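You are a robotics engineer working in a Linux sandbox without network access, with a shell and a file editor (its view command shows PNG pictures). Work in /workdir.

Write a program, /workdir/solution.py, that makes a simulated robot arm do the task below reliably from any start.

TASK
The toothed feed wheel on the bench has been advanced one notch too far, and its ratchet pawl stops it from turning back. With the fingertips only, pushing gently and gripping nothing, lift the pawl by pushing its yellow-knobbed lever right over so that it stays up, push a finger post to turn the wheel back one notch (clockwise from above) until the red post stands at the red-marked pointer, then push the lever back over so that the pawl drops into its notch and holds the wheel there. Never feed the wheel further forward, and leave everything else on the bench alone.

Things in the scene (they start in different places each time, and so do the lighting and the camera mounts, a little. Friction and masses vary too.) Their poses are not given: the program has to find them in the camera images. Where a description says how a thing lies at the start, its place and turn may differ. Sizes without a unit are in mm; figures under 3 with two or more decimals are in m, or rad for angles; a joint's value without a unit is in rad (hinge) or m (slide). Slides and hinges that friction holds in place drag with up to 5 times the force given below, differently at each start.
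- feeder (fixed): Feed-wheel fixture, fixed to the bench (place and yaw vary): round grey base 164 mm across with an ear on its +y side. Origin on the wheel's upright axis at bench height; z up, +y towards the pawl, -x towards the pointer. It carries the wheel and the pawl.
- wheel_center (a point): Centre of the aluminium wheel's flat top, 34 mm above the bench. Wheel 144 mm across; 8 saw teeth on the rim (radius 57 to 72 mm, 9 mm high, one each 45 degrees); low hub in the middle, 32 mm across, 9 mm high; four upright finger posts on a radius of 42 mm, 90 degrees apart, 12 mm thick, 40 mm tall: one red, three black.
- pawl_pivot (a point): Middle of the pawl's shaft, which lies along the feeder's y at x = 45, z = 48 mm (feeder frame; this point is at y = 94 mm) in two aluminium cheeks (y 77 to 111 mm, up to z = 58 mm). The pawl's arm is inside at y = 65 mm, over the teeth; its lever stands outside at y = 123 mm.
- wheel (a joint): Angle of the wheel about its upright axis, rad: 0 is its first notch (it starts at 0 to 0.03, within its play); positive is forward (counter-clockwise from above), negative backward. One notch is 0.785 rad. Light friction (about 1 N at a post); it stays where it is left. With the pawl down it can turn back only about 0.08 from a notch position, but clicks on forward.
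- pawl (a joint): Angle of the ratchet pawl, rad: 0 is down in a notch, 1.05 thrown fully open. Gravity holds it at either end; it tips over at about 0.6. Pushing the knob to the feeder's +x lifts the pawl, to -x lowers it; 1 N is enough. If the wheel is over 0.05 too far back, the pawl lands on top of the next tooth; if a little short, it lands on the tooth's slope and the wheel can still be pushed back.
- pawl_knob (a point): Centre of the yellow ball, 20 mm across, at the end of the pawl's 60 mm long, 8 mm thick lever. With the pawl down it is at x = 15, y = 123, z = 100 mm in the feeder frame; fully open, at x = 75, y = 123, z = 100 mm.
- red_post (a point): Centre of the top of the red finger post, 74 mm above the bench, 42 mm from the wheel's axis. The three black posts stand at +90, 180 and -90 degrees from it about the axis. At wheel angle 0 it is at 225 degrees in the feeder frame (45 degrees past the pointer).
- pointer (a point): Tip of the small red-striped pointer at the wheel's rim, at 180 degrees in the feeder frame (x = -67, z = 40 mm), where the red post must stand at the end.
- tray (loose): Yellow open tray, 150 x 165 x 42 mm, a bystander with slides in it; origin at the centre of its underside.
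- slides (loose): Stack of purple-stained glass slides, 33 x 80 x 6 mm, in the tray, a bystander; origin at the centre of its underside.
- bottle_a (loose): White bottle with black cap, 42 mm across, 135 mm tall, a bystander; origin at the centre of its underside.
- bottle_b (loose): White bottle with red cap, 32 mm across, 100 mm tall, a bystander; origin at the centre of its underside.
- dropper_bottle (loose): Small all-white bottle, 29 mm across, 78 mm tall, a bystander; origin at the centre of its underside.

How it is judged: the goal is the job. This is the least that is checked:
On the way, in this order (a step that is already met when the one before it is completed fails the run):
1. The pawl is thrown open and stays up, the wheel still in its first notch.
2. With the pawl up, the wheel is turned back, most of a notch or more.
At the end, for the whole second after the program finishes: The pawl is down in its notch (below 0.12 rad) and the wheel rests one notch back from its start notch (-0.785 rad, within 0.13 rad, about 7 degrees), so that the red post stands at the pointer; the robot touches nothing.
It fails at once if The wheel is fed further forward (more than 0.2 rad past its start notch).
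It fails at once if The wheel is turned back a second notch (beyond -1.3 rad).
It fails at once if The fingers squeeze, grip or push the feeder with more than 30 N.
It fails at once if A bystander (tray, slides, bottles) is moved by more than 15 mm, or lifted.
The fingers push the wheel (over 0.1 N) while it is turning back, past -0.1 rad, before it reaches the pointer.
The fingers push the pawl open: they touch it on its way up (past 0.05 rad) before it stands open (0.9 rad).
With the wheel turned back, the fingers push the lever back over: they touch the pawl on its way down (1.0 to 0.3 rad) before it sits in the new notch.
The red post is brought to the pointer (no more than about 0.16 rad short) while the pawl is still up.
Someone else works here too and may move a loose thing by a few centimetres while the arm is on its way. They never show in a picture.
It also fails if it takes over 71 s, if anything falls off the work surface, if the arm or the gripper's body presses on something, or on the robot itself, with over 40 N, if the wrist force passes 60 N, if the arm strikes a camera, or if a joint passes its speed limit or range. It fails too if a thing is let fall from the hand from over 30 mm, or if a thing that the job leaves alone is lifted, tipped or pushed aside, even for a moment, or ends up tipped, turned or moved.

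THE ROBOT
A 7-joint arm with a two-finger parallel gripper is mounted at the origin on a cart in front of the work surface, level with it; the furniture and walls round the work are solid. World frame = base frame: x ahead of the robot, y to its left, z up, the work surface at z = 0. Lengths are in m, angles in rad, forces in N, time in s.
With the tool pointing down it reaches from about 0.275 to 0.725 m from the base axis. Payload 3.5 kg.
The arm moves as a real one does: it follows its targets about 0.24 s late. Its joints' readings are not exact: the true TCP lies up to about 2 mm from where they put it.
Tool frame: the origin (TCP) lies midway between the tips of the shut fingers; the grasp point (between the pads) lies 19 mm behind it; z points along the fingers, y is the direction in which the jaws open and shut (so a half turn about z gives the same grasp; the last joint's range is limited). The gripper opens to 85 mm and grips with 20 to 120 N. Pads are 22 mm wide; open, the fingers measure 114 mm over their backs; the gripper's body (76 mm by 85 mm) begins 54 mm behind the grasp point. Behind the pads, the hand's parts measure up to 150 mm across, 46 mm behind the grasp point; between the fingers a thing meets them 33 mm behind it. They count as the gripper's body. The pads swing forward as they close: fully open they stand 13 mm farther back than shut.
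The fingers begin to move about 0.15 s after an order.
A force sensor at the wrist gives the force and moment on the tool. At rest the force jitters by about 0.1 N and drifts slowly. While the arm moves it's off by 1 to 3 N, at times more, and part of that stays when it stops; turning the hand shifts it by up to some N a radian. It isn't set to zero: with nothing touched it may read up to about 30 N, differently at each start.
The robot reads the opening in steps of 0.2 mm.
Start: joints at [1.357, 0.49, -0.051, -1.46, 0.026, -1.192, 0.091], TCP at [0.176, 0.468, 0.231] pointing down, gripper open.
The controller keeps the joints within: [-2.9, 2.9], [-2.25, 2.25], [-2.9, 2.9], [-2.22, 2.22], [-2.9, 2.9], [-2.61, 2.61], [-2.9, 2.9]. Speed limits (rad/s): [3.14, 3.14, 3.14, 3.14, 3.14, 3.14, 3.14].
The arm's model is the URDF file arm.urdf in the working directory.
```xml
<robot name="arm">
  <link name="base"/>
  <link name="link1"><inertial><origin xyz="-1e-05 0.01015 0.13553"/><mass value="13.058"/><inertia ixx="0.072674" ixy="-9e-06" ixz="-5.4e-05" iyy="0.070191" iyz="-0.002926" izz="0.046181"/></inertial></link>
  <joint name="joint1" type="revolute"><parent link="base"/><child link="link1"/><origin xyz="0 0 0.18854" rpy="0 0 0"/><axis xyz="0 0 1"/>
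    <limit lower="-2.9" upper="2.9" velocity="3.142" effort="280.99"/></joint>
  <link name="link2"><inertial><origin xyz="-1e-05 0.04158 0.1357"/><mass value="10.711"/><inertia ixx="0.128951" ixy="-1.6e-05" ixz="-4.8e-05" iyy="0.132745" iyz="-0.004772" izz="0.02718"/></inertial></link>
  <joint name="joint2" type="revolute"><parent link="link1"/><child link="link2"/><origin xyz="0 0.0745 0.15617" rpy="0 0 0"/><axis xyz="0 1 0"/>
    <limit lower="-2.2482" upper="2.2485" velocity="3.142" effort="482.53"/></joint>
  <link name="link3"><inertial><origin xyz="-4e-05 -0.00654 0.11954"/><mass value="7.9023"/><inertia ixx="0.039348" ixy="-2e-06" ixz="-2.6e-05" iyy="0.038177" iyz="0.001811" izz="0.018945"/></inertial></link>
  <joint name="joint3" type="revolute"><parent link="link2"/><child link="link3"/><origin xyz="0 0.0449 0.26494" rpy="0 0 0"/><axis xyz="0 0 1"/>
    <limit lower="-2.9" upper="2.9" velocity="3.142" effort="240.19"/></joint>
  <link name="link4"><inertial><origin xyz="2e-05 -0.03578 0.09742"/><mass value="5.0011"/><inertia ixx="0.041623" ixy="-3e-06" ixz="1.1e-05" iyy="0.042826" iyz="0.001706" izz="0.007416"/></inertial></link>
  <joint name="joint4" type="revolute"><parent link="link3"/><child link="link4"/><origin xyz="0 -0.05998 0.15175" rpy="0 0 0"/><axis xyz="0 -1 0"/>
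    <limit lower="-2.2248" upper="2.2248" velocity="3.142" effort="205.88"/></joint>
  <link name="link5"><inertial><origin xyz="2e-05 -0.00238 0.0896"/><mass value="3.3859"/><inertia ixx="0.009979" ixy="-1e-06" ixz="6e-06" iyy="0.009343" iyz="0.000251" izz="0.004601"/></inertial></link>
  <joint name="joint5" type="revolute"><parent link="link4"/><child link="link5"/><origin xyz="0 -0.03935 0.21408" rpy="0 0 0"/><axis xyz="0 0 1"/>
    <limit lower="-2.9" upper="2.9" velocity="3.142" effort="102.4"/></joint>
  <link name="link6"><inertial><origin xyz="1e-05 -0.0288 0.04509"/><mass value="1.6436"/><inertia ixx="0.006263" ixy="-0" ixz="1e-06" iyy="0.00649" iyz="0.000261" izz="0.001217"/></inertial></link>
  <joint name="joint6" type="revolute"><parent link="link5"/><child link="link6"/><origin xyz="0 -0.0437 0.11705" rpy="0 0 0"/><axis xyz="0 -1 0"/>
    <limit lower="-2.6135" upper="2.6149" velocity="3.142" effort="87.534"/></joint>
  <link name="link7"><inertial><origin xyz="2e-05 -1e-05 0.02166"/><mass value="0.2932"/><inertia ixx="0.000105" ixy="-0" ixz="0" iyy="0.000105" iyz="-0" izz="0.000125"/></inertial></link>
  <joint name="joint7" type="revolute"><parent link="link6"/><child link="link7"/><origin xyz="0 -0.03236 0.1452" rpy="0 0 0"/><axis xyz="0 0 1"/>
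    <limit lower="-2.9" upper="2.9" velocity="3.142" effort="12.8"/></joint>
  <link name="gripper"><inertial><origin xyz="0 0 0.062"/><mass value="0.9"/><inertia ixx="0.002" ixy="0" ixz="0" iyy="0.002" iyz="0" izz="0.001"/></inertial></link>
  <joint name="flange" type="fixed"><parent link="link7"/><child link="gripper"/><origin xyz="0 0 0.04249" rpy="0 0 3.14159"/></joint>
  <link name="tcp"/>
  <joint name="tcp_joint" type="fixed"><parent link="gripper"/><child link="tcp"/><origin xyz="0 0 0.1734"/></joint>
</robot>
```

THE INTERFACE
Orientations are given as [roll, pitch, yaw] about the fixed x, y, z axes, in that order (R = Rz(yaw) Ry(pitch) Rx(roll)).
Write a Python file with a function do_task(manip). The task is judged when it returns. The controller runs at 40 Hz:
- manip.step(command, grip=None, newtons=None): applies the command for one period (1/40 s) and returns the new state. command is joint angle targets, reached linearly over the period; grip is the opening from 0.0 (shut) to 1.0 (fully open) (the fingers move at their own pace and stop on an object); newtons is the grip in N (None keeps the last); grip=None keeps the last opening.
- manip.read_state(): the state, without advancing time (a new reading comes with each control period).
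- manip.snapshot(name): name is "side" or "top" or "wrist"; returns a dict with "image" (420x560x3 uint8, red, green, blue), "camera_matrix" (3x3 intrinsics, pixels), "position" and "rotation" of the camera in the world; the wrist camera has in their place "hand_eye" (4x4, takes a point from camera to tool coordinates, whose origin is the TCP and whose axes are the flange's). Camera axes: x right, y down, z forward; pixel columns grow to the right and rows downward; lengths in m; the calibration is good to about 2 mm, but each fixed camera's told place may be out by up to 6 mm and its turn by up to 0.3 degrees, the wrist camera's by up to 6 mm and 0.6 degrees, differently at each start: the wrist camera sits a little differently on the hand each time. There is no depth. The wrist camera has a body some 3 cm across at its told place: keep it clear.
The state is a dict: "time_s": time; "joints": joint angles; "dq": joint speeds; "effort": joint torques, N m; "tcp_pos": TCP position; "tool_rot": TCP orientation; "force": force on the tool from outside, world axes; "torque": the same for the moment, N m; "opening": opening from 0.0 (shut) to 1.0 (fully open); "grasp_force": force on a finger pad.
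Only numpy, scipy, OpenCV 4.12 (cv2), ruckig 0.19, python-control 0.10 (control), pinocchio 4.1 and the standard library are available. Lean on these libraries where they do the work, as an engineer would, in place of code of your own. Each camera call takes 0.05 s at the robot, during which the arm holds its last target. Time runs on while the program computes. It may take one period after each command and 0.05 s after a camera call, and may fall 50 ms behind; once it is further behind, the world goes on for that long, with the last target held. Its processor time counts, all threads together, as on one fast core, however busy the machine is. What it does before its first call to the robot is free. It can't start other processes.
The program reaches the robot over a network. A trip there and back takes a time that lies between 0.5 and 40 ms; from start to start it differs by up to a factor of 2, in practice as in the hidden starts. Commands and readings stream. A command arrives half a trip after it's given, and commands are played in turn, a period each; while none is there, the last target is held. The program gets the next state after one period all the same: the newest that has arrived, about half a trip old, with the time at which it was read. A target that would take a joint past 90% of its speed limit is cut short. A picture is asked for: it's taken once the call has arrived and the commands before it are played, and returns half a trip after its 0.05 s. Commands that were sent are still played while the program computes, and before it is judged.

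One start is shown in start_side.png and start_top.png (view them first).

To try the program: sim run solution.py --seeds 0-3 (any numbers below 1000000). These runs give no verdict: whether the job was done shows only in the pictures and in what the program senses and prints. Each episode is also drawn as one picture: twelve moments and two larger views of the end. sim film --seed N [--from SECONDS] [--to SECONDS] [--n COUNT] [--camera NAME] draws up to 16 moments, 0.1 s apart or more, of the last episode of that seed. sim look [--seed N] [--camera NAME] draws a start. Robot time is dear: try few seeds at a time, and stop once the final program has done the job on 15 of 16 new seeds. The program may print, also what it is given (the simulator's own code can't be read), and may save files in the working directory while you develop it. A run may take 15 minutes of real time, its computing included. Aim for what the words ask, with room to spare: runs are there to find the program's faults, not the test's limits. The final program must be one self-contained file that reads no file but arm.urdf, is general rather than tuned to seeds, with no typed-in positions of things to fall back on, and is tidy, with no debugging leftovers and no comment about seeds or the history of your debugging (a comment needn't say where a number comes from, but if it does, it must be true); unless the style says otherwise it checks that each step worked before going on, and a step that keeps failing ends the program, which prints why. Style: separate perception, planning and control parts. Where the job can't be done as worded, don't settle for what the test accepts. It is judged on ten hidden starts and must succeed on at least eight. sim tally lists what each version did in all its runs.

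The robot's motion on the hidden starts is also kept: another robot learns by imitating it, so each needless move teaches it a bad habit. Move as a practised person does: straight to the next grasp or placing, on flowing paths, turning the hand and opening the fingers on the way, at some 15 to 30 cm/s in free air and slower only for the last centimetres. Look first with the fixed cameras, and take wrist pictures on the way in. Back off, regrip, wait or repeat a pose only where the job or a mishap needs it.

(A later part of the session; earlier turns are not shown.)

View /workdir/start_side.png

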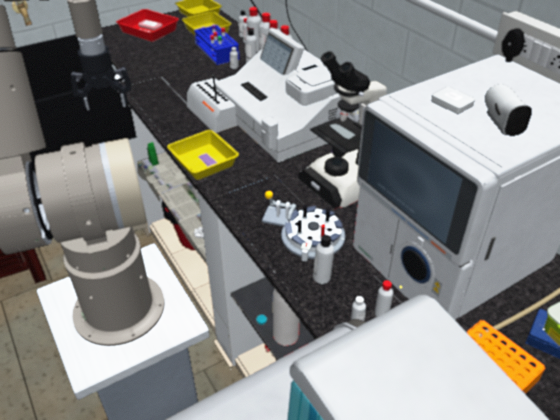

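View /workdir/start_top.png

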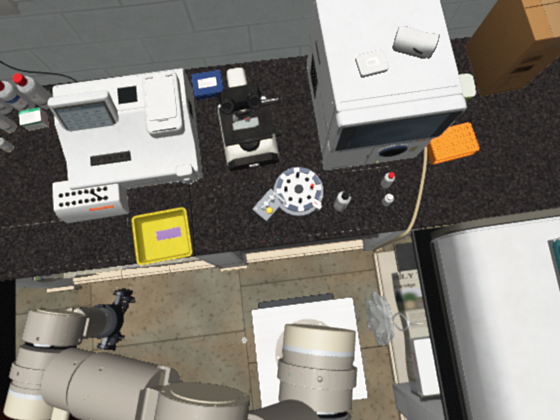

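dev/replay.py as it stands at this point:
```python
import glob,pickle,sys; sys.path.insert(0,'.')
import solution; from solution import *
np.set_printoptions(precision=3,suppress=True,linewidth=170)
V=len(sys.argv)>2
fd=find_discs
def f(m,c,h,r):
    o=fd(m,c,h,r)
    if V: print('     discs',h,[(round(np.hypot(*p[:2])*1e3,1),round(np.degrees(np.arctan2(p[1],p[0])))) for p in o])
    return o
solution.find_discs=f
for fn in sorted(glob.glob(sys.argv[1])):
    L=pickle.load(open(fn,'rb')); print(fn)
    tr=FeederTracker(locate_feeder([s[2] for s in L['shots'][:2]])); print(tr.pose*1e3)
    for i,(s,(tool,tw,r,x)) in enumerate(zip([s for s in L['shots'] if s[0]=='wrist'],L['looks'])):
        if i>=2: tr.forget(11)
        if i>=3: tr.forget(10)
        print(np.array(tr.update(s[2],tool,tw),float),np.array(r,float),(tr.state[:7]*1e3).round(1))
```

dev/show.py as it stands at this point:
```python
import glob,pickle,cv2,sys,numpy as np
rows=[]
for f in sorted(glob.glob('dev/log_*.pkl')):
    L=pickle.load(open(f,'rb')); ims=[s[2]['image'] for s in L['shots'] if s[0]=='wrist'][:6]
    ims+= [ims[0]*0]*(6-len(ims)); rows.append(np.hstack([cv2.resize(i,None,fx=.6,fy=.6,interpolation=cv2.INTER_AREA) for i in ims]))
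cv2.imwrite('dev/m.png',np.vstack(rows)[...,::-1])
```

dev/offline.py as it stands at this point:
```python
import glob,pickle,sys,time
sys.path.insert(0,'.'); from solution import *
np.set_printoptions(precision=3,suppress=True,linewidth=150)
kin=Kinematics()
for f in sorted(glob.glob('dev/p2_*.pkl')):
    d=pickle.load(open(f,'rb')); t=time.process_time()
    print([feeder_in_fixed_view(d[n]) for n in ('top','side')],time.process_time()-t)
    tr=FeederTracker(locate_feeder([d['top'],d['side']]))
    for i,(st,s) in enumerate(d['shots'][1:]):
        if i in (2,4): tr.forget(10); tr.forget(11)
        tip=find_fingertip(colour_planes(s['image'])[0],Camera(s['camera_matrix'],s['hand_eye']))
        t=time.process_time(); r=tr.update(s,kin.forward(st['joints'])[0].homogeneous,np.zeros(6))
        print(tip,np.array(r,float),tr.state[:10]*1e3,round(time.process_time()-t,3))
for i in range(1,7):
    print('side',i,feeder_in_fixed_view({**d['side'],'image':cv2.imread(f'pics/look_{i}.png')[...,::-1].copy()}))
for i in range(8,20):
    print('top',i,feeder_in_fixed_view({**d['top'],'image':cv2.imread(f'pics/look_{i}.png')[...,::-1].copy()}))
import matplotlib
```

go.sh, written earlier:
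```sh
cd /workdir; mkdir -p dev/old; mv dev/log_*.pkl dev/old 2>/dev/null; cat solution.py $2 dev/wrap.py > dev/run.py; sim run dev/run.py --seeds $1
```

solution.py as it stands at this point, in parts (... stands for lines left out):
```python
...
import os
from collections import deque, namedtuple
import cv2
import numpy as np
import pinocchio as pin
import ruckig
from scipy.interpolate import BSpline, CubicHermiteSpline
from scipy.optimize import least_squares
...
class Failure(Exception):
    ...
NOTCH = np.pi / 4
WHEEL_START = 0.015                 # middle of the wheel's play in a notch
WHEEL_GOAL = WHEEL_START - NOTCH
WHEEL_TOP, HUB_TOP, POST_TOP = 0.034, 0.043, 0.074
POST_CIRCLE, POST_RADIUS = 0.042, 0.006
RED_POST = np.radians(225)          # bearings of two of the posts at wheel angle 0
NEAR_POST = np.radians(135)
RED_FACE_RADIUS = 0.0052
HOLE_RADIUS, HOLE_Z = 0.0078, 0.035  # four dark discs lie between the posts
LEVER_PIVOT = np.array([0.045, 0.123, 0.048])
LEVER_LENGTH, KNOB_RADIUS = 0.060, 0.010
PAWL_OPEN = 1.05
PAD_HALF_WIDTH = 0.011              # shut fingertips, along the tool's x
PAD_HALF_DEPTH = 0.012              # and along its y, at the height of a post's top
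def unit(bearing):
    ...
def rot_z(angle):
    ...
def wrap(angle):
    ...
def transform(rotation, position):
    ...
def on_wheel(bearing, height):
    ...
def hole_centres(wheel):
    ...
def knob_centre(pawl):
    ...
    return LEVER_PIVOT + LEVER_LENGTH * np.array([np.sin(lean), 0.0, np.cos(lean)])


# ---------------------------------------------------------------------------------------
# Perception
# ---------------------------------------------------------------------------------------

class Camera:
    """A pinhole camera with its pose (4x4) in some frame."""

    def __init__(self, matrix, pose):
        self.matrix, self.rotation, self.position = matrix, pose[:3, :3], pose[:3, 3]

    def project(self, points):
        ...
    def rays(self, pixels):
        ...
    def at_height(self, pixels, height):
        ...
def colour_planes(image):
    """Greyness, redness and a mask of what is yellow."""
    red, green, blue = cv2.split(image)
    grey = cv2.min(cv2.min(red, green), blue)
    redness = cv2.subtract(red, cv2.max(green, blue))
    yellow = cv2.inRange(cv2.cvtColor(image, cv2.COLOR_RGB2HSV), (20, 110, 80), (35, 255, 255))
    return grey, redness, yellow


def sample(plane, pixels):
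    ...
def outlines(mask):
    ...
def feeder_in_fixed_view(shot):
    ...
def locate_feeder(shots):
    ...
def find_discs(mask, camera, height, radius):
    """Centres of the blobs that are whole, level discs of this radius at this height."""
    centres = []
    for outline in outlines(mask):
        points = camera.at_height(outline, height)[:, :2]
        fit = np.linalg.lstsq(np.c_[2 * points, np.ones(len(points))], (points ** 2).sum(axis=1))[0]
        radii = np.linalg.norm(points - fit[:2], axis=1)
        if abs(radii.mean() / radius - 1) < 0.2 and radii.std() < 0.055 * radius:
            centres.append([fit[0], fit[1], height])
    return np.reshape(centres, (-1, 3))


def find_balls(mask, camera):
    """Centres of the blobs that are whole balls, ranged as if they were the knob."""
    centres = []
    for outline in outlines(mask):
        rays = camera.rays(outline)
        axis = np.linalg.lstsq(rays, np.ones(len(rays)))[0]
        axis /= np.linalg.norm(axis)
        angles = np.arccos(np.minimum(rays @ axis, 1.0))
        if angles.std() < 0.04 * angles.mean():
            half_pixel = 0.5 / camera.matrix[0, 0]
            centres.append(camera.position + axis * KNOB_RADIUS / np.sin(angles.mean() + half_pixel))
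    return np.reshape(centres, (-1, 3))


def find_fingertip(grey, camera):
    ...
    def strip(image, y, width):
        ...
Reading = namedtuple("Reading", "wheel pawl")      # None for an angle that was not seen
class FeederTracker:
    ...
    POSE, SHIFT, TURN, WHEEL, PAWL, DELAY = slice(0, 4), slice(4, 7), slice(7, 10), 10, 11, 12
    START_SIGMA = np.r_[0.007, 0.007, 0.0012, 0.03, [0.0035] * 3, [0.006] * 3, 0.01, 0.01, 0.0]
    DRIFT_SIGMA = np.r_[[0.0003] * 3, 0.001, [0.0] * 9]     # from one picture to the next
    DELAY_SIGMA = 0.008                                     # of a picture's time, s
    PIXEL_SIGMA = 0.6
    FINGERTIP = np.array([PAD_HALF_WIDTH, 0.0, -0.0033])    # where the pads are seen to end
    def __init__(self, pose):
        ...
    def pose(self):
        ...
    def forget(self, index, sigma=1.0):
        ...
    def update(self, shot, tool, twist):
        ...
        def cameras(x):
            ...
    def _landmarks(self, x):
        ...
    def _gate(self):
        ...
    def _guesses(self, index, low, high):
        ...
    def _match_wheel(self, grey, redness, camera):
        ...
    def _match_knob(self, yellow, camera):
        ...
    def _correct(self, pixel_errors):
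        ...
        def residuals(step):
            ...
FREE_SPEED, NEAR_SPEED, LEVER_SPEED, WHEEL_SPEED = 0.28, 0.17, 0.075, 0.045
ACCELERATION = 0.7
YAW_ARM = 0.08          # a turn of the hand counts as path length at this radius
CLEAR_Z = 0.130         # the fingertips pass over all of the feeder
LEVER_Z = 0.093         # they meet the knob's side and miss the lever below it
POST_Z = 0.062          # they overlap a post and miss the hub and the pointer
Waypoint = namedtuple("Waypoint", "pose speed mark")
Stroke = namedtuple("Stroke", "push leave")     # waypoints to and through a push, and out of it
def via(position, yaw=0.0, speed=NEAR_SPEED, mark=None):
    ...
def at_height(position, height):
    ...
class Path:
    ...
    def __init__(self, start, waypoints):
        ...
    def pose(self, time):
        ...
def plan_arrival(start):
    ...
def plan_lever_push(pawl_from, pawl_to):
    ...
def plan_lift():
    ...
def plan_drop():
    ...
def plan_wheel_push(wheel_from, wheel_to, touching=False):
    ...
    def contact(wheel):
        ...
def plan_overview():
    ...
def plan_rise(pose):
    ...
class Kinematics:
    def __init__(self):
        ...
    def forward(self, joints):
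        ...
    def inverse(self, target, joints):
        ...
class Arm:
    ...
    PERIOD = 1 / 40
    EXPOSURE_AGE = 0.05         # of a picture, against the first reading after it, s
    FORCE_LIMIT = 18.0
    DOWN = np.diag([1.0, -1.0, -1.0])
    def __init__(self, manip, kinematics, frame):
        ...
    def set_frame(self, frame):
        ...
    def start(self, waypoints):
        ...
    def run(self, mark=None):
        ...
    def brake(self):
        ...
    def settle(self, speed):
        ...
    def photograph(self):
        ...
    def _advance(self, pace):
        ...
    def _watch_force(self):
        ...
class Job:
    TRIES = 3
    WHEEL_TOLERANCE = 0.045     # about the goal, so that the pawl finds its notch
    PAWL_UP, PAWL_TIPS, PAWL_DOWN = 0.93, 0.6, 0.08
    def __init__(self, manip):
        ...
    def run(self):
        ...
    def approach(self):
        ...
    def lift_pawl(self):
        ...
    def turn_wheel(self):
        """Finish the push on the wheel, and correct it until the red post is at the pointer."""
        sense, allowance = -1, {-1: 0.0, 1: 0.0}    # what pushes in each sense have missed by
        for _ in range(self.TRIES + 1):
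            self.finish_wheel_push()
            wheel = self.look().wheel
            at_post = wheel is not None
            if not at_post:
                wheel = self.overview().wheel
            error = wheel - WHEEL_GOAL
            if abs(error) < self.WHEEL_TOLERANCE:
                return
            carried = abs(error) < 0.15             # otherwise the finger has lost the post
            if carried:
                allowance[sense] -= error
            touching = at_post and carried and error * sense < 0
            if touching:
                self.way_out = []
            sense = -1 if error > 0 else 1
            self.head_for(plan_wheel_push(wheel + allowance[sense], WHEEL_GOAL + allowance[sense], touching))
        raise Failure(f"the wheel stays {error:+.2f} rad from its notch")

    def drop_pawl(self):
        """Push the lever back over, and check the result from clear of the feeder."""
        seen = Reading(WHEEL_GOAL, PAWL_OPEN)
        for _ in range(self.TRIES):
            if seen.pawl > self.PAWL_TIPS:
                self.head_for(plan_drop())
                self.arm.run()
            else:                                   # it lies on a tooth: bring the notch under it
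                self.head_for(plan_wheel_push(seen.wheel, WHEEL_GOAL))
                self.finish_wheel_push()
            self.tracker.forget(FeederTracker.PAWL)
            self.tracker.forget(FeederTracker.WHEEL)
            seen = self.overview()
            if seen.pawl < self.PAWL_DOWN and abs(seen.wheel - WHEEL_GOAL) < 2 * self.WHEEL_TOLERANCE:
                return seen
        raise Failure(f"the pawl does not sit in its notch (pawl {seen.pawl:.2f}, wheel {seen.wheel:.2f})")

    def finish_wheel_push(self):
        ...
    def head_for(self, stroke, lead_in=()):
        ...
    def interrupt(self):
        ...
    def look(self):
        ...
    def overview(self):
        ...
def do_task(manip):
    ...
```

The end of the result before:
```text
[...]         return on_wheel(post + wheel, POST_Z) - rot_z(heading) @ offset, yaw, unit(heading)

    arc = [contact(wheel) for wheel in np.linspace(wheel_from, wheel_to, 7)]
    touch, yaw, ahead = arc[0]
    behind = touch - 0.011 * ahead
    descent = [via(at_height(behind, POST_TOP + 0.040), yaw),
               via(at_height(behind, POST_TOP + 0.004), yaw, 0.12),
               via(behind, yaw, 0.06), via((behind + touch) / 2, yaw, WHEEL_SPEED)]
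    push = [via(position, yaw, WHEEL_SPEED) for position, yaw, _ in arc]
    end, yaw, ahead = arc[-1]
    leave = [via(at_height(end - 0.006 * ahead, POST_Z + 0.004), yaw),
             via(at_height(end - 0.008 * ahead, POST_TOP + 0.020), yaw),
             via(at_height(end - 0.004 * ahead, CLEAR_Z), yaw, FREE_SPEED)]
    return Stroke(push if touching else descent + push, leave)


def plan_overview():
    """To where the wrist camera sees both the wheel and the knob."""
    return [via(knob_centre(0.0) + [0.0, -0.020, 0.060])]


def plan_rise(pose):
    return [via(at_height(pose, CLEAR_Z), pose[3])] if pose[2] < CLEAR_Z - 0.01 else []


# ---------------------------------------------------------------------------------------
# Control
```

```bash
cd /workdir; python - <<'E'
s=open('solution.py').read()
def rep(a,b):
    global s
    assert s.count(a)==1,a
    s=s.replace(a,b)
rep('''            self.head_for(plan_wheel_push(wheel + allowance[sense], WHEEL_GOAL + allowance[sense], touching))
''','''            shift = allowance[sense]
            self.head_for(plan_wheel_push(wheel + shift, WHEEL_GOAL + shift, touching))
''')
rep('''notch (pawl {seen.pawl:.2f}, wheel {seen.wheel:.2f})")''','''notch "
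                      f"(pawl at {seen.pawl:.2f} rad, wheel at {seen.wheel:.2f} rad)")''')
open('solution.py','w').write(s)
E
sim run solution.py --seeds 100-103; sim run solution.py --seeds 104-107
```

```text
seed 100: ran (13.28 s)
  peaks (forces smoothed over 0.04 s; joint_speed as a share of its limit): {'wrist_N': 6.94, 'joint_speed': 0.24}
  printed:
    Done: the pawl is down (0.01 rad), the wheel at -0.785 rad.
seed 101: ran (11.79 s)
  peaks (forces smoothed over 0.04 s; joint_speed as a share of its limit): {'wrist_N': 6.99, 'joint_speed': 0.31}
  printed:
    Done: the pawl is down (-0.00 rad), the wheel at -0.778 rad.
seed 102: ran (11.9 s)
  peaks (forces smoothed over 0.04 s; joint_speed as a share of its limit): {'wrist_N': 7.66, 'joint_speed': 0.26}
  printed:
    Done: the pawl is down (0.00 rad), the wheel at -0.771 rad.
seed 103: ran (11.59 s)
  peaks (forces smoothed over 0.04 s; joint_speed as a share of its limit): {'wrist_N': 4.74, 'joint_speed': 0.29}
  printed:
    Done: the pawl is down (0.00 rad), the wheel at -0.781 rad.
seed 100 drawn, picture: /workdir/pics/film_22_100.png
seed 101 drawn, picture: /workdir/pics/film_22_101.png
seed 102 drawn, picture: /workdir/pics/film_22_102.png
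seed 103 drawn, picture: /workdir/pics/film_22_103.png
4 run
seed 104: ran (11.62 s)
  peaks (forces smoothed over 0.04 s; joint_speed as a share of its limit): {'wrist_N': 7.34, 'joint_speed': 0.26}
  printed:
    Done: the pawl is down (-0.00 rad), the wheel at -0.775 rad.
seed 105: ran (11.39 s)
  peaks (forces smoothed over 0.04 s; joint_speed as a share of its limit): {'wrist_N': 7.97, 'joint_speed': 0.26}
  printed:
    Done: the pawl is down (-0.01 rad), the wheel at -0.781 rad.
seed 106: ran (11.96 s)
  peaks (forces smoothed over 0.04 s; joint_speed as a share of its limit): {'wrist_N': 3.54, 'joint_speed': 0.25}
  printed:
    Done: the pawl is down (-0.00 rad), the wheel at -0.789 rad.
seed 107: ran (11.79 s)
  peaks (forces smoothed over 0.04 s; joint_speed as a share of its limit): {'wrist_N': 4.92, 'joint_speed': 0.33}
  printed:
    Done: the pawl is down (-0.01 rad), the wheel at -0.789 rad.
seed 104 drawn, picture: /workdir/pics/film_26_104.png
seed 105 drawn, picture: /workdir/pics/film_26_105.png
seed 106 drawn, picture: /workdir/pics/film_26_106.png
seed 107 drawn, picture: /workdir/pics/film_26_107.png
4 run
```

```bash
cd /workdir; bash dev/go.sh 100; python dev/replay.py 'dev/log_*' v | sed 's/np.float64//g'; python dev/show.py
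```

View /workdir/dev/m.png

```text
seed 100: ran (13.28 s)
  peaks (forces smoothed over 0.04 s; joint_speed as a share of its limit): {'wrist_N': 6.94, 'joint_speed': 0.24}
  printed:
    t=1.91 [0.016   nan] [ 500.5   90.7   -0.2 1220.9    2.4    0.1    0.6] delay 0 v 232 cpu 18
    t=2.40 [0.02  0.001] [ 500.8   93.    -0.4 1222.5    2.4   -0.2   -0.2] delay -5 v 147 cpu 24
    t=4.27 [0.021   nan] [ 500.6   92.5   -0.3 1220.9    2.3   -0.2    0.2] delay -9 v 161 cpu 17
    t=5.48 [0.021 1.058] [ 500.5   93.1   -0.5 1223.1    2.6   -0.3    0.2] delay -0 v 25 cpu 20
    t=8.47 [-0.774    nan] [ 500.5   92.5   -0.4 1221.8    2.7   -0.4    0.6] delay 0 v 4 cpu 21
    t=11.97 [-0.785  0.005] [ 500.5   92.6   -0.3 1222.1    2.8   -0.3    0.5] delay 0 v 25 cpu 27
    Done: the pawl is down (0.01 rad), the wheel at -0.785 rad.
seed 100 drawn, picture: /workdir/pics/film_27_100.png
1 run
dev/log_1799218543670681448.pkl
[ 496.006   84.875    0.    1208.407]
     discs 0.035 [((40.7), 81), ((49.3), 0)]
     discs 0.074 []
[0.016   nan] [0.016   nan] [ 500.5   90.7   -0.2 1220.9    2.4    0.1    0.6]
     discs 0.035 [((43.1), 89), ((40.4), -86), ((43.5), 3)]
     discs 0.074 []
[0.02  0.001] [0.02  0.001] [ 500.8   93.    -0.4 1222.5    2.4   -0.2   -0.2]
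     discs 0.035 [((43.5), -177), ((43.4), -91), ((40.5), -1)]
     discs 0.074 []
[0.021   nan] [0.021   nan] [ 500.6   92.5   -0.3 1220.9    2.3   -0.2    0.2]
     discs 0.035 [((41.2), -179), ((42.5), 90), ((41.6), -88), ((42.5), 2)]
     discs 0.074 [((41.2), -134)]
[0.021 1.058] [0.021 1.058] [ 500.5   93.1   -0.5 1223.1    2.6   -0.3    0.1]
     discs 0.035 [((42.5), -135), ((41.5), 46)]
     discs 0.074 []
[-0.774    nan] [-0.774    nan] [ 500.5   92.5   -0.4 1221.8    2.7   -0.4    0.6]
     discs 0.035 [((42.2), -135), ((41.9), 45)]
     discs 0.074 [((41.9), 180)]
[-0.785  0.005] [-0.785  0.005] [ 500.5   92.6   -0.3 1222.1    2.8   -0.3    0.5]
```

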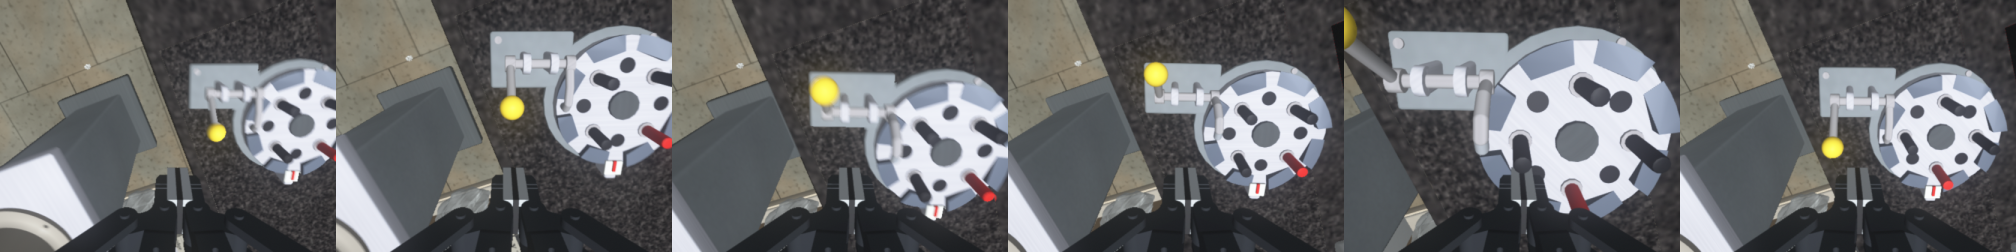

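```bash
cd /workdir; python - <<'E'
import glob,pickle,sys; sys.path[:0]=['.','dev']
from solution import *
tiles=[]
for fn in sorted(glob.glob('dev/log_*'))+sorted(glob.glob('dev/old/log_*')):
  L=pickle.load(open(fn,'rb')); row=[]
  for s in [s for s in L['shots'] if s[0]=='wrist'][:3]:
    im=s[2]['image']; y=colour_planes(im)[2]; cam=Camera(s[2]['camera_matrix'],np.eye(4))
    cs=[c for c in cv2.findContours(y,cv2.RETR_LIST,cv2.CHAIN_APPROX_NONE)[0] if 50<len(c)<400]
    for c in cs:
        r=cam.rays(c[:,0]); a=np.linalg.lstsq(r,np.ones(len(r)))[0]; a/=np.linalg.norm(a); an=np.arccos(r@a)
        row.append('%.2f/%.3f'%(4*np.pi*cv2.contourArea(c)/cv2.arcLength(c,True)**2,an.std()/an.mean()))
        if 'old' not in fn:
            u,v=c[:,0].mean(0).astype(int); t=im.copy(); cv2.drawContours(t,[c],0,(255,0,0),1); tiles.append(cv2.resize(t[v-45:v+45,u-45:u+45],None,fx=4,fy=4,interpolation=0))
  print(fn[-12:],row)
cv2.imwrite('dev/m.png',np.hstack(tiles)[...,::-1])
E
```

View /workdir/dev/m.png

```text
70681448.pkl ['0.84/0.049', '0.88/0.017', '0.82/0.045']
76737919.pkl ['0.88/0.023', '0.89/0.017', '0.90/0.025']
07531413.pkl ['0.90/0.021', '0.90/0.016', '0.88/0.058']
76411011.pkl ['0.87/0.024', '0.68/0.272', '0.88/0.018', '0.89/0.018']
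33768758.pkl ['0.91/0.020', '0.90/0.015', '0.90/0.013']
30441290.pkl ['0.89/0.020', '0.89/0.017', '0.89/0.013']
13565634.pkl ['0.90/0.017', '0.89/0.018', '0.90/0.014']
08156018.pkl ['0.91/0.020', '0.90/0.015', '0.88/0.016']
72925267.pkl ['0.89/0.020', '0.89/0.018', '0.90/0.012']
05388239.pkl ['0.90/0.017', '0.88/0.017', '0.90/0.014']
05959759.pkl ['0.88/0.027', '0.90/0.016', '0.88/0.013']
09752823.pkl ['0.89/0.021', '0.46/0.405', '0.90/0.016', '0.91/0.013']
38952559.pkl ['0.89/0.020', '0.89/0.015', '0.88/0.016']
74759181.pkl ['0.89/0.025', '0.90/0.017', '0.88/0.019']
08040230.pkl ['0.90/0.029', '0.89/0.017', '0.88/0.014']
```

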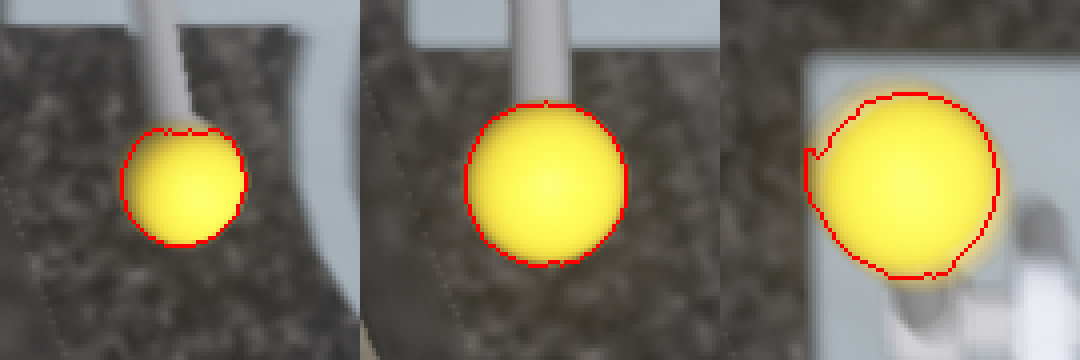

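```bash
cd /workdir; python - <<'E'
s=open('solution.py').read()
def rep(a,b):
    global s
    assert s.count(a)==1,a
    s=s.replace(a,b)
rep('''    yellow = cv2.inRange(cv2.cvtColor(image, cv2.COLOR_RGB2HSV), (20, 110, 80), (35, 255, 255))
    return grey, redness, yellow
''','''    yellowness = cv2.subtract(cv2.min(red, green), blue)
    return grey, redness, (yellowness > 65).astype(np.uint8)
''')
rep("angles.std() < 0.04 *","angles.std() < ROUNDNESS *")
rep("radii.std() < 0.055 *","radii.std() < ROUNDNESS *")
rep('''class Camera:''','''ROUNDNESS = 0.07        # allowed scatter of a round outline's radius, with room for motion blur


class Camera:''')
open('solution.py','w').write(s)
E
mv dev/log_* dev/old/; python dev/replay.py 'dev/old/log_*' | grep -v pkl | cut -c1-75; python dev/offline.py 2>&1 | grep -E "^(side|top)" | sed 's/np.float64//'
```

```text
[465.369 -24.617   0.    713.407]
[0.019 0.001] [0.019 0.001] [468.2 -23.4  -0.5 734.8   3.7  -3.6  -1.7]
[0.019 0.001] [0.019 0.001] [467.8 -22.2  -0.5 735.8   3.3  -3.6  -1.2]
[0.019 1.055] [0.019 1.056] [467.2 -22.8  -0.1 733.5   2.4  -3.7   0.3]
[-0.775    nan] [-0.775    nan] [467.3 -23.2  -0.  733.    2.3  -3.8   0.5]
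[-0.775  0.002] [-0.775  0.003] [467.2 -22.9  -0.1 733.8   2.5  -4.    0.9]
[ 478.8     64.328   -0.    1155.907]
[ 0.01  -0.002] [ 0.011 -0.002] [ 481.7   65.5   -0.3 1173.2    2.5    2.7 
[ 0.009 -0.002] [ 0.009 -0.002] [ 481.2   66.9   -0.3 1173.6    2.2    2.8 
[0.008 1.044] [0.008   nan] [ 481.    66.3   -0.1 1173.7    1.5    2.7    0
[0.007 1.054] [0.007 1.055] [ 480.9   66.5   -0.1 1174.1    1.5    2.6    0
[-0.781    nan] [-0.782    nan] [ 480.9   66.2    0.1 1173.7    1.7    2.6 
[-0.785 -0.002] [-0.786  0.001] [ 481.    66.2    0.1 1173.4    1.7    2.6 
[507.158 -36.513   0.    660.907]
[ 0.014 -0.   ] [ 0.013 -0.001] [503.2 -44.4  -0.2 663.1   3.   -1.5  -0.7]
[0.015 0.   ] [ 0.013 -0.001] [502.6 -42.7  -0.2 666.4   2.9  -1.4  -0.8]
[0.014 1.046] [0.013 1.045] [502.7 -42.7  -0.3 666.5   3.5  -1.1  -1.6]
[-0.77   nan] [-0.77   nan] [502.8 -42.9  -0.3 667.    3.4  -1.2  -1.5]
[-0.778 -0.003] [-0.779 -0.004] [502.7 -42.5  -0.3 668.3   3.6  -1.4  -1. ]
[ 479.034   44.019    0.    1485.907]
[ 0.005 -0.003] [ 0.006 -0.003] [ 478.    48.4   -0.1 1492.6    0.2   -1.3 
[ 0.004 -0.003] [ 0.004 -0.003] [ 477.6   50.1   -0.1 1491.6   -0.5   -1.4 
[0.002 1.051] [0.003 1.05 ] [ 477.6   49.7    0.3 1491.5   -0.9   -1.6    1
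[-0.773    nan] [0.017   nan] [ 477.7   49.6    0.3 1491.2   -1.    -1.6   
[-0.781    nan] [-0.004    nan] [ 477.8   49.9    0.2 1491.2   -0.6   -1.7 
[-0.78   nan] [0.001   nan] [ 477.8   50.2    0.  1491.2   -0.3   -1.7    1
[-0.782    nan] [0.008   nan] [ 477.8   50.3   -0.2 1491.2   -0.2   -1.8   
[472.6    64.218   0.    915.907]
[0.017 0.001] [0.018 0.001] [476.6  66.5  -0.6 934.2  -1.5  -1.4  -5. ]
[0.017 0.   ] [ 0.017 -0.   ] [477.   66.3  -0.7 933.5  -1.1  -1.3  -5.8]
[0.016 1.052] [0.016 1.052] [477.   66.   -0.5 933.2  -1.7  -1.3  -5.3]
[-0.774    nan] [0.018   nan] [476.9  65.7  -0.4 932.3  -1.7  -1.3  -5.1]
[-0.782    nan] [0.002   nan] [477.2  66.1  -0.5 932.1  -1.3  -1.3  -5. ]
[-0.781    nan] [0.007   nan] [477.4  66.4  -0.7 931.9  -1.   -1.3  -4.9]
[-0.782    nan] [0.003   nan] [477.5  66.5  -0.8 931.8  -0.9  -1.3  -4.8]
[479.937   2.971   0.    713.407]
[ 0.009 -0.002] [ 0.01  -0.002] [480.9   1.3  -0.2 726.2  -3.8  -2.5  -3.7]
[ 0.005 -0.003] [ 0.005 -0.003] [481.2   1.   -0.  726.7  -4.7  -2.8  -2.8]
[0.003 1.046] [0.004 1.049] [481.3   1.1  -0.1 727.4  -4.5  -2.7  -3.1]
[-0.744    nan] [0.042   nan] [481.6   1.2  -0.1 729.2  -4.5  -2.8  -3.2]
[-0.752    nan] [0.034   nan] [481.7   1.3  -0.1 729.4  -4.5  -2.8  -3.2]
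[-0.757    nan] [0.027   nan] [481.7   1.2  -0.1 729.4  -4.5  -2.8  -3.2]
[-0.764    nan] [-0.763    nan] [481.7   1.2  -0.1 729.4  -4.5  -2.8  -3.2]
[-0.765 -0.009] [-0.763 -0.013] [481.6   1.4  -0.2 730.2  -4.5  -2.9  -3.1]
[ 479.034   44.019    0.    1485.907]
[ 0.005 -0.003] [ 0.006 -0.003] [ 478.    48.4   -0.1 1492.6    0.2   -1.3 
[ 0.004 -0.003] [ 0.004 -0.003] [ 477.6   50.1   -0.1 1491.6   -0.5   -1.4 
[ 0.004 -0.007] [ 0.004 -0.006] [ 477.6   49.7    0.3 1490.5   -0.9   -1.6 
[ 0.003 -0.008] [ 0.004 -0.006] [ 477.6   49.8    0.3 1491.1   -0.8   -1.6 
[0.003 1.051] [0.003 1.051] [ 477.6   49.7    0.4 1491.7   -0.8   -1.6    1
[-0.94   nan] [-0.94   nan] [ 477.8   49.7    0.4 1492.3   -0.9   -1.6    1
[-0.672    nan] [-0.671    nan] [ 477.8   49.7    0.3 1492.7   -0.8   -1.6 
[-0.772    nan] [-0.772    nan] [ 477.8   49.7    0.3 1492.7   -0.8   -1.6 
[-0.779 -0.005] [-0.779 -0.006] [ 477.7   49.8    0.2 1492.7   -0.8   -1.6 
[472.6    64.218   0.    915.907]
[0.017 0.001] [0.018 0.001] [476.6  66.5  -0.6 934.2  -1.5  -1.4  -5. ]
[0.017 0.   ] [0.018 0.   ] [477.   66.3  -0.7 933.5  -1.1  -1.3  -5.8]
[0.016 1.052] [0.017 1.05 ] [476.9  66.   -0.5 933.1  -1.7  -1.3  -5.2]
[-0.684    nan] [-0.683    nan] [476.9  65.7  -0.4 932.2  -1.7  -1.3  -5.1]
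[-0.769    nan] [-0.769    nan] [476.9  65.7  -0.4 932.3  -1.7  -1.3  -5.1]
[-0.775  1.055] [-0.775  1.056] [476.9  65.8  -0.5 933.2  -1.6  -1.3  -5. ]
[-0.775 -0.004] [-0.775 -0.002] [476.9  65.9  -0.4 933.3  -1.5  -1.3  -5.1]
[479.937   2.971   0.    713.407]
[ 0.009 -0.002] [ 0.009 -0.002] [480.9   1.3  -0.2 726.2  -3.8  -2.5  -3.7]
[ 0.005 -0.003] [ 0.005 -0.003] [481.2   1.   -0.  726.9  -4.7  -2.8  -2.8]
[0.003 1.047] [0.004 1.048] [481.3   1.1  -0.1 727.6  -4.4  -2.7  -3.1]
[-0.854 -0.011] [-0.853 -0.009] [481.4   1.5  -0.2 729.1  -4.3  -2.7  -3.3]
[ 498.904  118.801    0.    1425.907]
[0.02  0.001] [0.02  0.001] [ 494.5  117.4    0.1 1448.    -0.1   -2.8    0
[0.022 0.002] [0.022 0.002] [ 494.6  117.3    0.2 1445.8   -0.2   -2.9    1
[0.023 1.058] [0.023 1.059] [ 494.6  117.     0.4 1444.4   -0.5   -3.1    1
[-1.014  0.15 ] [-1.014  0.151] [ 494.5  117.3    0.3 1445.4   -0.4   -3.1 
[-0.76  0.  ] [-0.76 -0.  ] [ 494.5  117.3    0.4 1445.5   -0.3   -3.     1
[ 491.425  130.135    0.    1298.407]
[ 0.011 -0.002] [ 0.011 -0.002] [ 494.1  129.7    0.  1318.9   -0.2    1.  
[ 0.01  -0.002] [ 0.01  -0.002] [ 494.   129.5   -0.1 1316.7    0.1    1.2 
[0.009 1.052] [0.009 1.053] [ 494.   129.3    0.2 1317.1   -0.5    1.1    0
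[-0.771    nan] [-0.772    nan] [ 494.   129.     0.3 1316.2   -0.5    1.1 
[-0.78  -0.005] [-0.78  -0.003] [ 494.   129.1    0.3 1316.5   -0.5    1.1 
[ 503.227   51.031    0.    1268.407]
[ 0.012 -0.001] [ 0.012 -0.001] [ 503.7   47.5   -0.6 1280.9    3.     2.2 
[ 0.012 -0.001] [ 0.012 -0.001] [ 504.1   46.4   -0.5 1279.2    3.1    2.2 
[0.012 1.051] [0.012 1.052] [ 504.    46.4   -0.4 1279.6    3.     2.2   -3
[-0.77   nan] [-0.77   nan] [ 504.    45.9   -0.3 1277.9    3.1    2.3   -3
[-0.778  0.001] [-0.778  0.001] [ 504.    46.    -0.4 1277.8    3.2    2.3 
[ 485.829   76.122    0.    1200.907]
[0.018 0.   ] [0.018 0.001] [ 487.4   79.9   -0.2 1216.9    1.1    1.7   -0
[0.019 0.001] [0.019 0.001] [ 486.5   82.1   -0.2 1218.6    0.6    1.7   -0
[0.018 1.053] [0.018 1.054] [ 486.4   82.1   -0.1 1219.9    0.5    1.7   -0
[-0.771    nan] [-0.771    nan] [ 486.5   81.9    0.  1219.6    0.4    1.6 
[-0.779  0.   ] [-0.779  0.003] [ 486.4   81.9    0.1 1220.     0.4    1.5 
[ 506.178   14.391    0.    1418.407]
[ 0.013 -0.001] [ 0.013 -0.001] [ 506.7   13.4   -0.  1428.5   -0.2   -3.  
[ 0.013 -0.   ] [ 0.013 -0.   ] [ 506.4   13.3   -0.  1426.1   -0.2   -2.9 
[0.013 1.053] [0.014 1.052] [ 506.2   13.1    0.  1425.6   -0.2   -2.9    0
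[-0.791    nan] [-0.791    nan] [ 506.1   12.5    0.2 1422.7   -0.1   -2.9 
[-0.801 -0.003] [-0.8   -0.002] [ 506.1   12.6    0.1 1422.5    0.1   -2.8 
[ 496.195   85.295    0.    1208.407]
[0.019 0.001] [0.016   nan] [ 500.6   90.9   -0.2 1215.     2.4    0.     0
[0.021 0.001] [0.02  0.001] [ 500.8   93.2   -0.4 1222.6    2.4   -0.1   -0
[0.02  1.043] [0.021   nan] [ 500.6   93.1   -0.5 1222.4    2.8    0.2   -0
[0.022 1.058] [0.021 1.058] [ 500.5   93.5   -0.6 1223.8    2.9   -0.    -0
[-0.773    nan] [-0.774    nan] [ 500.5   92.7   -0.4 1222.1    3.    -0.2 
[-0.784 -0.001] [-0.785  0.005] [ 500.5   92.8   -0.3 1222.3    3.    -0.2 
side 1 ((205.6875), array([ 0.481,  0.058, -0.   ,  1.148]))
side 2 ((163.0), array([ 0.468, -0.101, -0.   ,  0.638]))
side 3 ((96.5625), array([ 0.469,  0.013, -0.   ,  1.433]))
side 4 ((172.5), array([0.443, 0.028, 0.   , 0.878]))
side 5 ((197.3125), array([ 0.473, -0.048, -0.   ,  0.698]))
side 6 ((105.1875), array([ 0.491,  0.071, -0.   ,  1.418]))
top 8 ((231.0625), array([0.477, 0.072, 0.   , 1.178]))
top 9 ((222.625), array([ 0.49 , -0.046,  0.   ,  0.668]))
top 10 ((207.625), array([0.464, 0.038, 0.   , 1.478]))
top 11 ((232.8125), array([0.433, 0.07 , 0.   , 0.968]))
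top 12 ((161.5625), array([ 0.456, -0.003,  0.   ,  0.728]))
top 13 ((187.8125), array([0.49 , 0.114, 0.   , 1.403]))
top 14 ((241.25), array([0.485, 0.146, 0.   , 1.313]))
top 15 ((186.5625), array([0.457, 0.085, 0.   , 1.283]))
top 16 ((170.25), array([ 0.484, -0.015,  0.   ,  1.313]))
top 17 ((158.625), array([0.484, 0.068, 0.   , 1.388]))
top 18 ((216.3125), array([0.429, 0.112, 0.   , 0.893]))
top 19 ((151.0625), array([0.457, 0.026, 0.   , 0.698]))
```

```bash
cd /workdir; for r in 200-203 204-207 208-211 212-215; do sim run solution.py --seeds $r | grep -vE "printed:|drawn|^[0-9]+ run" | sed 's/peaks (.*limit)://' | paste - - - | tee /tmp/o; grep -q Stopped /tmp/o && break; done; sim tally solution.py
```

```text
seed 200: ran (11.62 s)	   {'wrist_N': 6.18, 'joint_speed': 0.26}	    Done: the pawl is down (-0.01 rad), the wheel at -0.792 rad.
seed 201: ran (11.49 s)	   {'wrist_N': 5.43, 'joint_speed': 0.27}	    Done: the pawl is down (-0.00 rad), the wheel at -0.756 rad.
seed 202: ran (11.62 s)	   {'wrist_N': 4.33, 'joint_speed': 0.27}	    Done: the pawl is down (-0.01 rad), the wheel at -0.763 rad.
seed 203: ran (11.76 s)	   {'wrist_N': 7.7, 'joint_speed': 0.27}	    Done: the pawl is down (-0.01 rad), the wheel at -0.777 rad.
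seed 204: ran (11.57 s)	   {'wrist_N': 7.28, 'joint_speed': 0.26}	    Done: the pawl is down (-0.01 rad), the wheel at -0.770 rad.
seed 205: ran (11.82 s)	   {'wrist_N': 8.39, 'joint_speed': 0.27}	    Done: the pawl is down (-0.00 rad), the wheel at -0.776 rad.
seed 206: ran (11.74 s)	   {'wrist_N': 2.73, 'joint_speed': 0.28}	    Done: the pawl is down (-0.00 rad), the wheel at -0.789 rad.
seed 207: ran (11.93 s)	   {'wrist_N': 5.26, 'joint_speed': 0.32}	    Done: the pawl is down (0.00 rad), the wheel at -0.785 rad.
seed 208: ran (11.67 s)	   {'wrist_N': 7.6, 'joint_speed': 0.29}	    Done: the pawl is down (0.00 rad), the wheel at -0.787 rad.
seed 209: ran (11.54 s)	   {'wrist_N': 3.67, 'joint_speed': 0.27}	    Done: the pawl is down (-0.00 rad), the wheel at -0.785 rad.
seed 210: ran (11.44 s)	   {'wrist_N': 3.47, 'joint_speed': 0.29}	    Done: the pawl is down (-0.02 rad), the wheel at -0.786 rad.
seed 211: ran (11.57 s)	   {'wrist_N': 3.28, 'joint_speed': 0.28}	    Done: the pawl is down (-0.01 rad), the wheel at -0.768 rad.
seed 212: ran (11.8 s)	   {'wrist_N': 3.8, 'joint_speed': 0.29}	    Done: the pawl is down (-0.01 rad), the wheel at -0.768 rad.
seed 213: ran (11.52 s)	   {'wrist_N': 4.93, 'joint_speed': 0.29}	    Done: the pawl is down (-0.00 rad), the wheel at -0.781 rad.
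seed 214: ran (11.87 s)	   {'wrist_N': 2.89, 'joint_speed': 0.35}	    Done: the pawl is down (-0.00 rad), the wheel at -0.766 rad.
seed 215: ran (11.82 s)	   {'wrist_N': 5.41, 'joint_speed': 0.32}	    Done: the pawl is down (-0.00 rad), the wheel at -0.764 rad.
version 1, dev/probe.py: 2 runs, on seeds 0-1; peak wrist force 0 N, highest fall 0 mm, largest shift of a thing to be left alone 1 mm
version 2, dev/run.py: 2 runs, on seeds 0-1; peak wrist force 1 N, highest fall 0 mm, largest shift of a thing to be left alone 1 mm
version 3, dev/run.py: 2 runs, on seeds 0-1; peak wrist force 9 N, highest fall 0 mm, largest shift of a thing to be left alone 1 mm
version 4, dev/run.py: 4 runs, on seeds 2-5; peak wrist force 6 N, highest fall 0 mm, largest shift of a thing to be left alone 1 mm
version 5, dev/run.py: 1 runs, on seeds 3; peak wrist force 5 N, highest fall 0 mm, largest shift of a thing to be left alone 0 mm
version 6, dev/run.py: 1 runs, on seeds 4; peak wrist force 4 N, highest fall 0 mm, largest shift of a thing to be left alone 0 mm
version 7, dev/run.py: 1 runs, on seeds 5; peak wrist force 3 N, highest fall 0 mm, largest shift of a thing to be left alone 0 mm
version 8, dev/run.py: 1 runs, on seeds 6; peak wrist force 8 N, highest fall 0 mm, largest shift of a thing to be left alone 1 mm
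version 9, dev/run.py: 4 runs, on seeds 7-10; peak wrist force 6 N, highest fall 0 mm, largest shift of a thing to be left alone 1 mm
version 10, solution.py: 8 runs, on seeds 100-107; peak wrist force 8 N, highest fall 0 mm, largest shift of a thing to be left alone 1 mm
version 11, dev/run.py: 1 runs, on seeds 100; peak wrist force 7 N, highest fall 0 mm, largest shift of a thing to be left alone 0 mm
version 12, solution.py as it stands: 16 runs, on seeds 200-215; peak wrist force 8 N, highest fall 0 mm, largest shift of a thing to be left alone 2 mm
```

```bash
cd /workdir; python - <<'E'
import glob,cv2,numpy as np
W=[];S=[]
for s in range(200,216):
    im=cv2.imread(glob.glob(f'pics/film_*_{s}.png')[0])
    w=im[760:1060,230:600]; t=cv2.resize(im[830:960,840:1080],None,fx=370/240,fy=370/240)
    W.append(np.vstack([w,t]))
cv2.imwrite('dev/m.png',cv2.resize(np.vstack([np.hstack(W[i*4:i*4+4]) for i in range(4)]),None,fx=.95,fy=.95,interpolation=cv2.INTER_AREA))
E
grep -nE "seed|debug|pickle|print" solution.py; wc -l solution.py
```

View /workdir/dev/m.png

```text
744:        print(f"Stopped: {failure}.")
746:        print(f"Done: the pawl is down ({seen.pawl:.2f} rad), the wheel at {seen.wheel:.3f} rad.")
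746 solution.py
```

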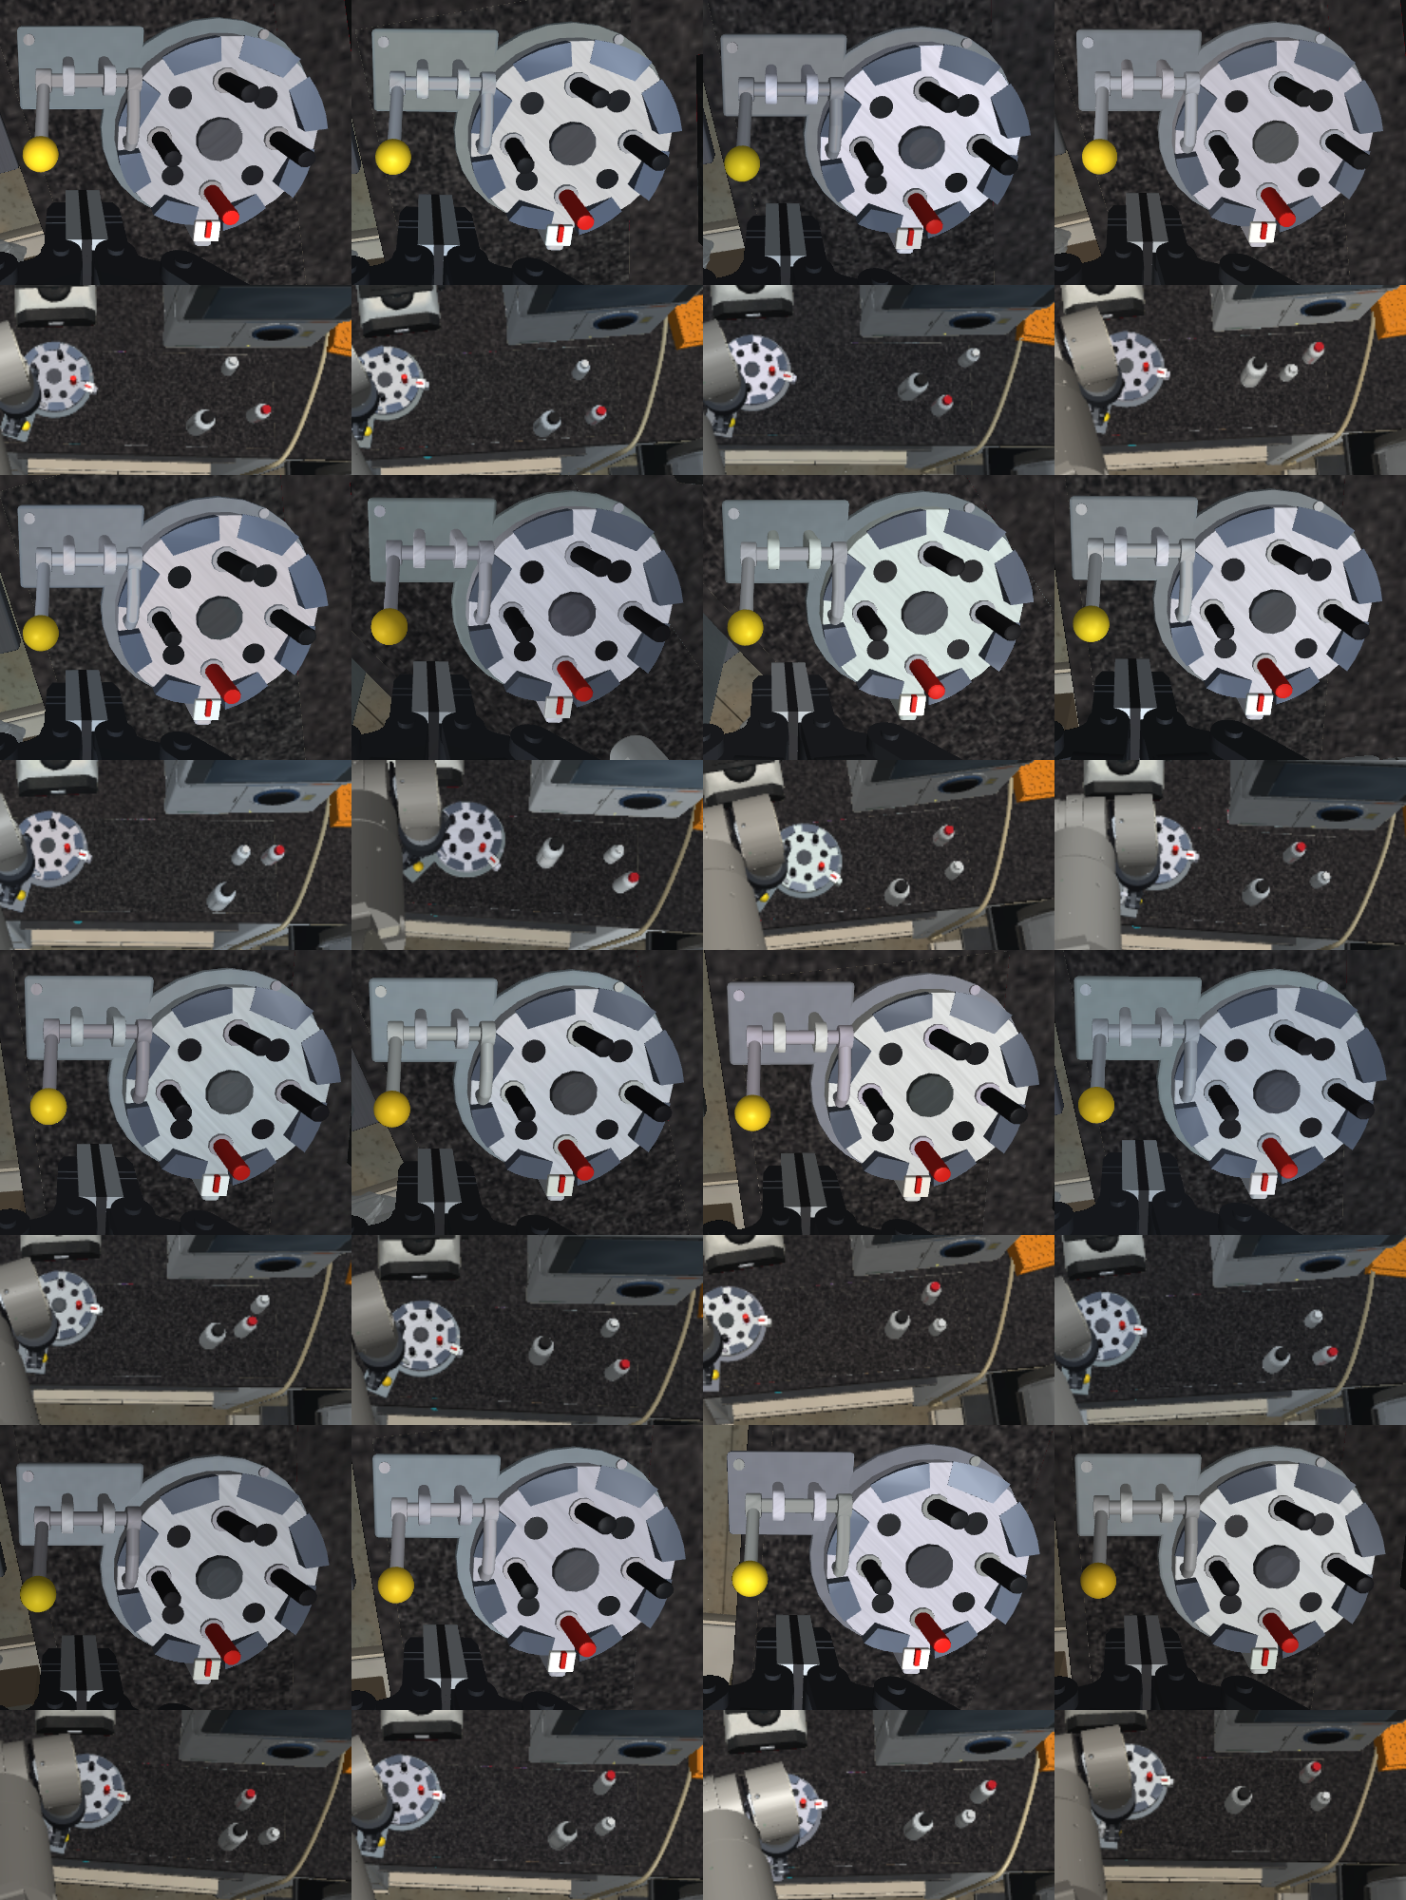

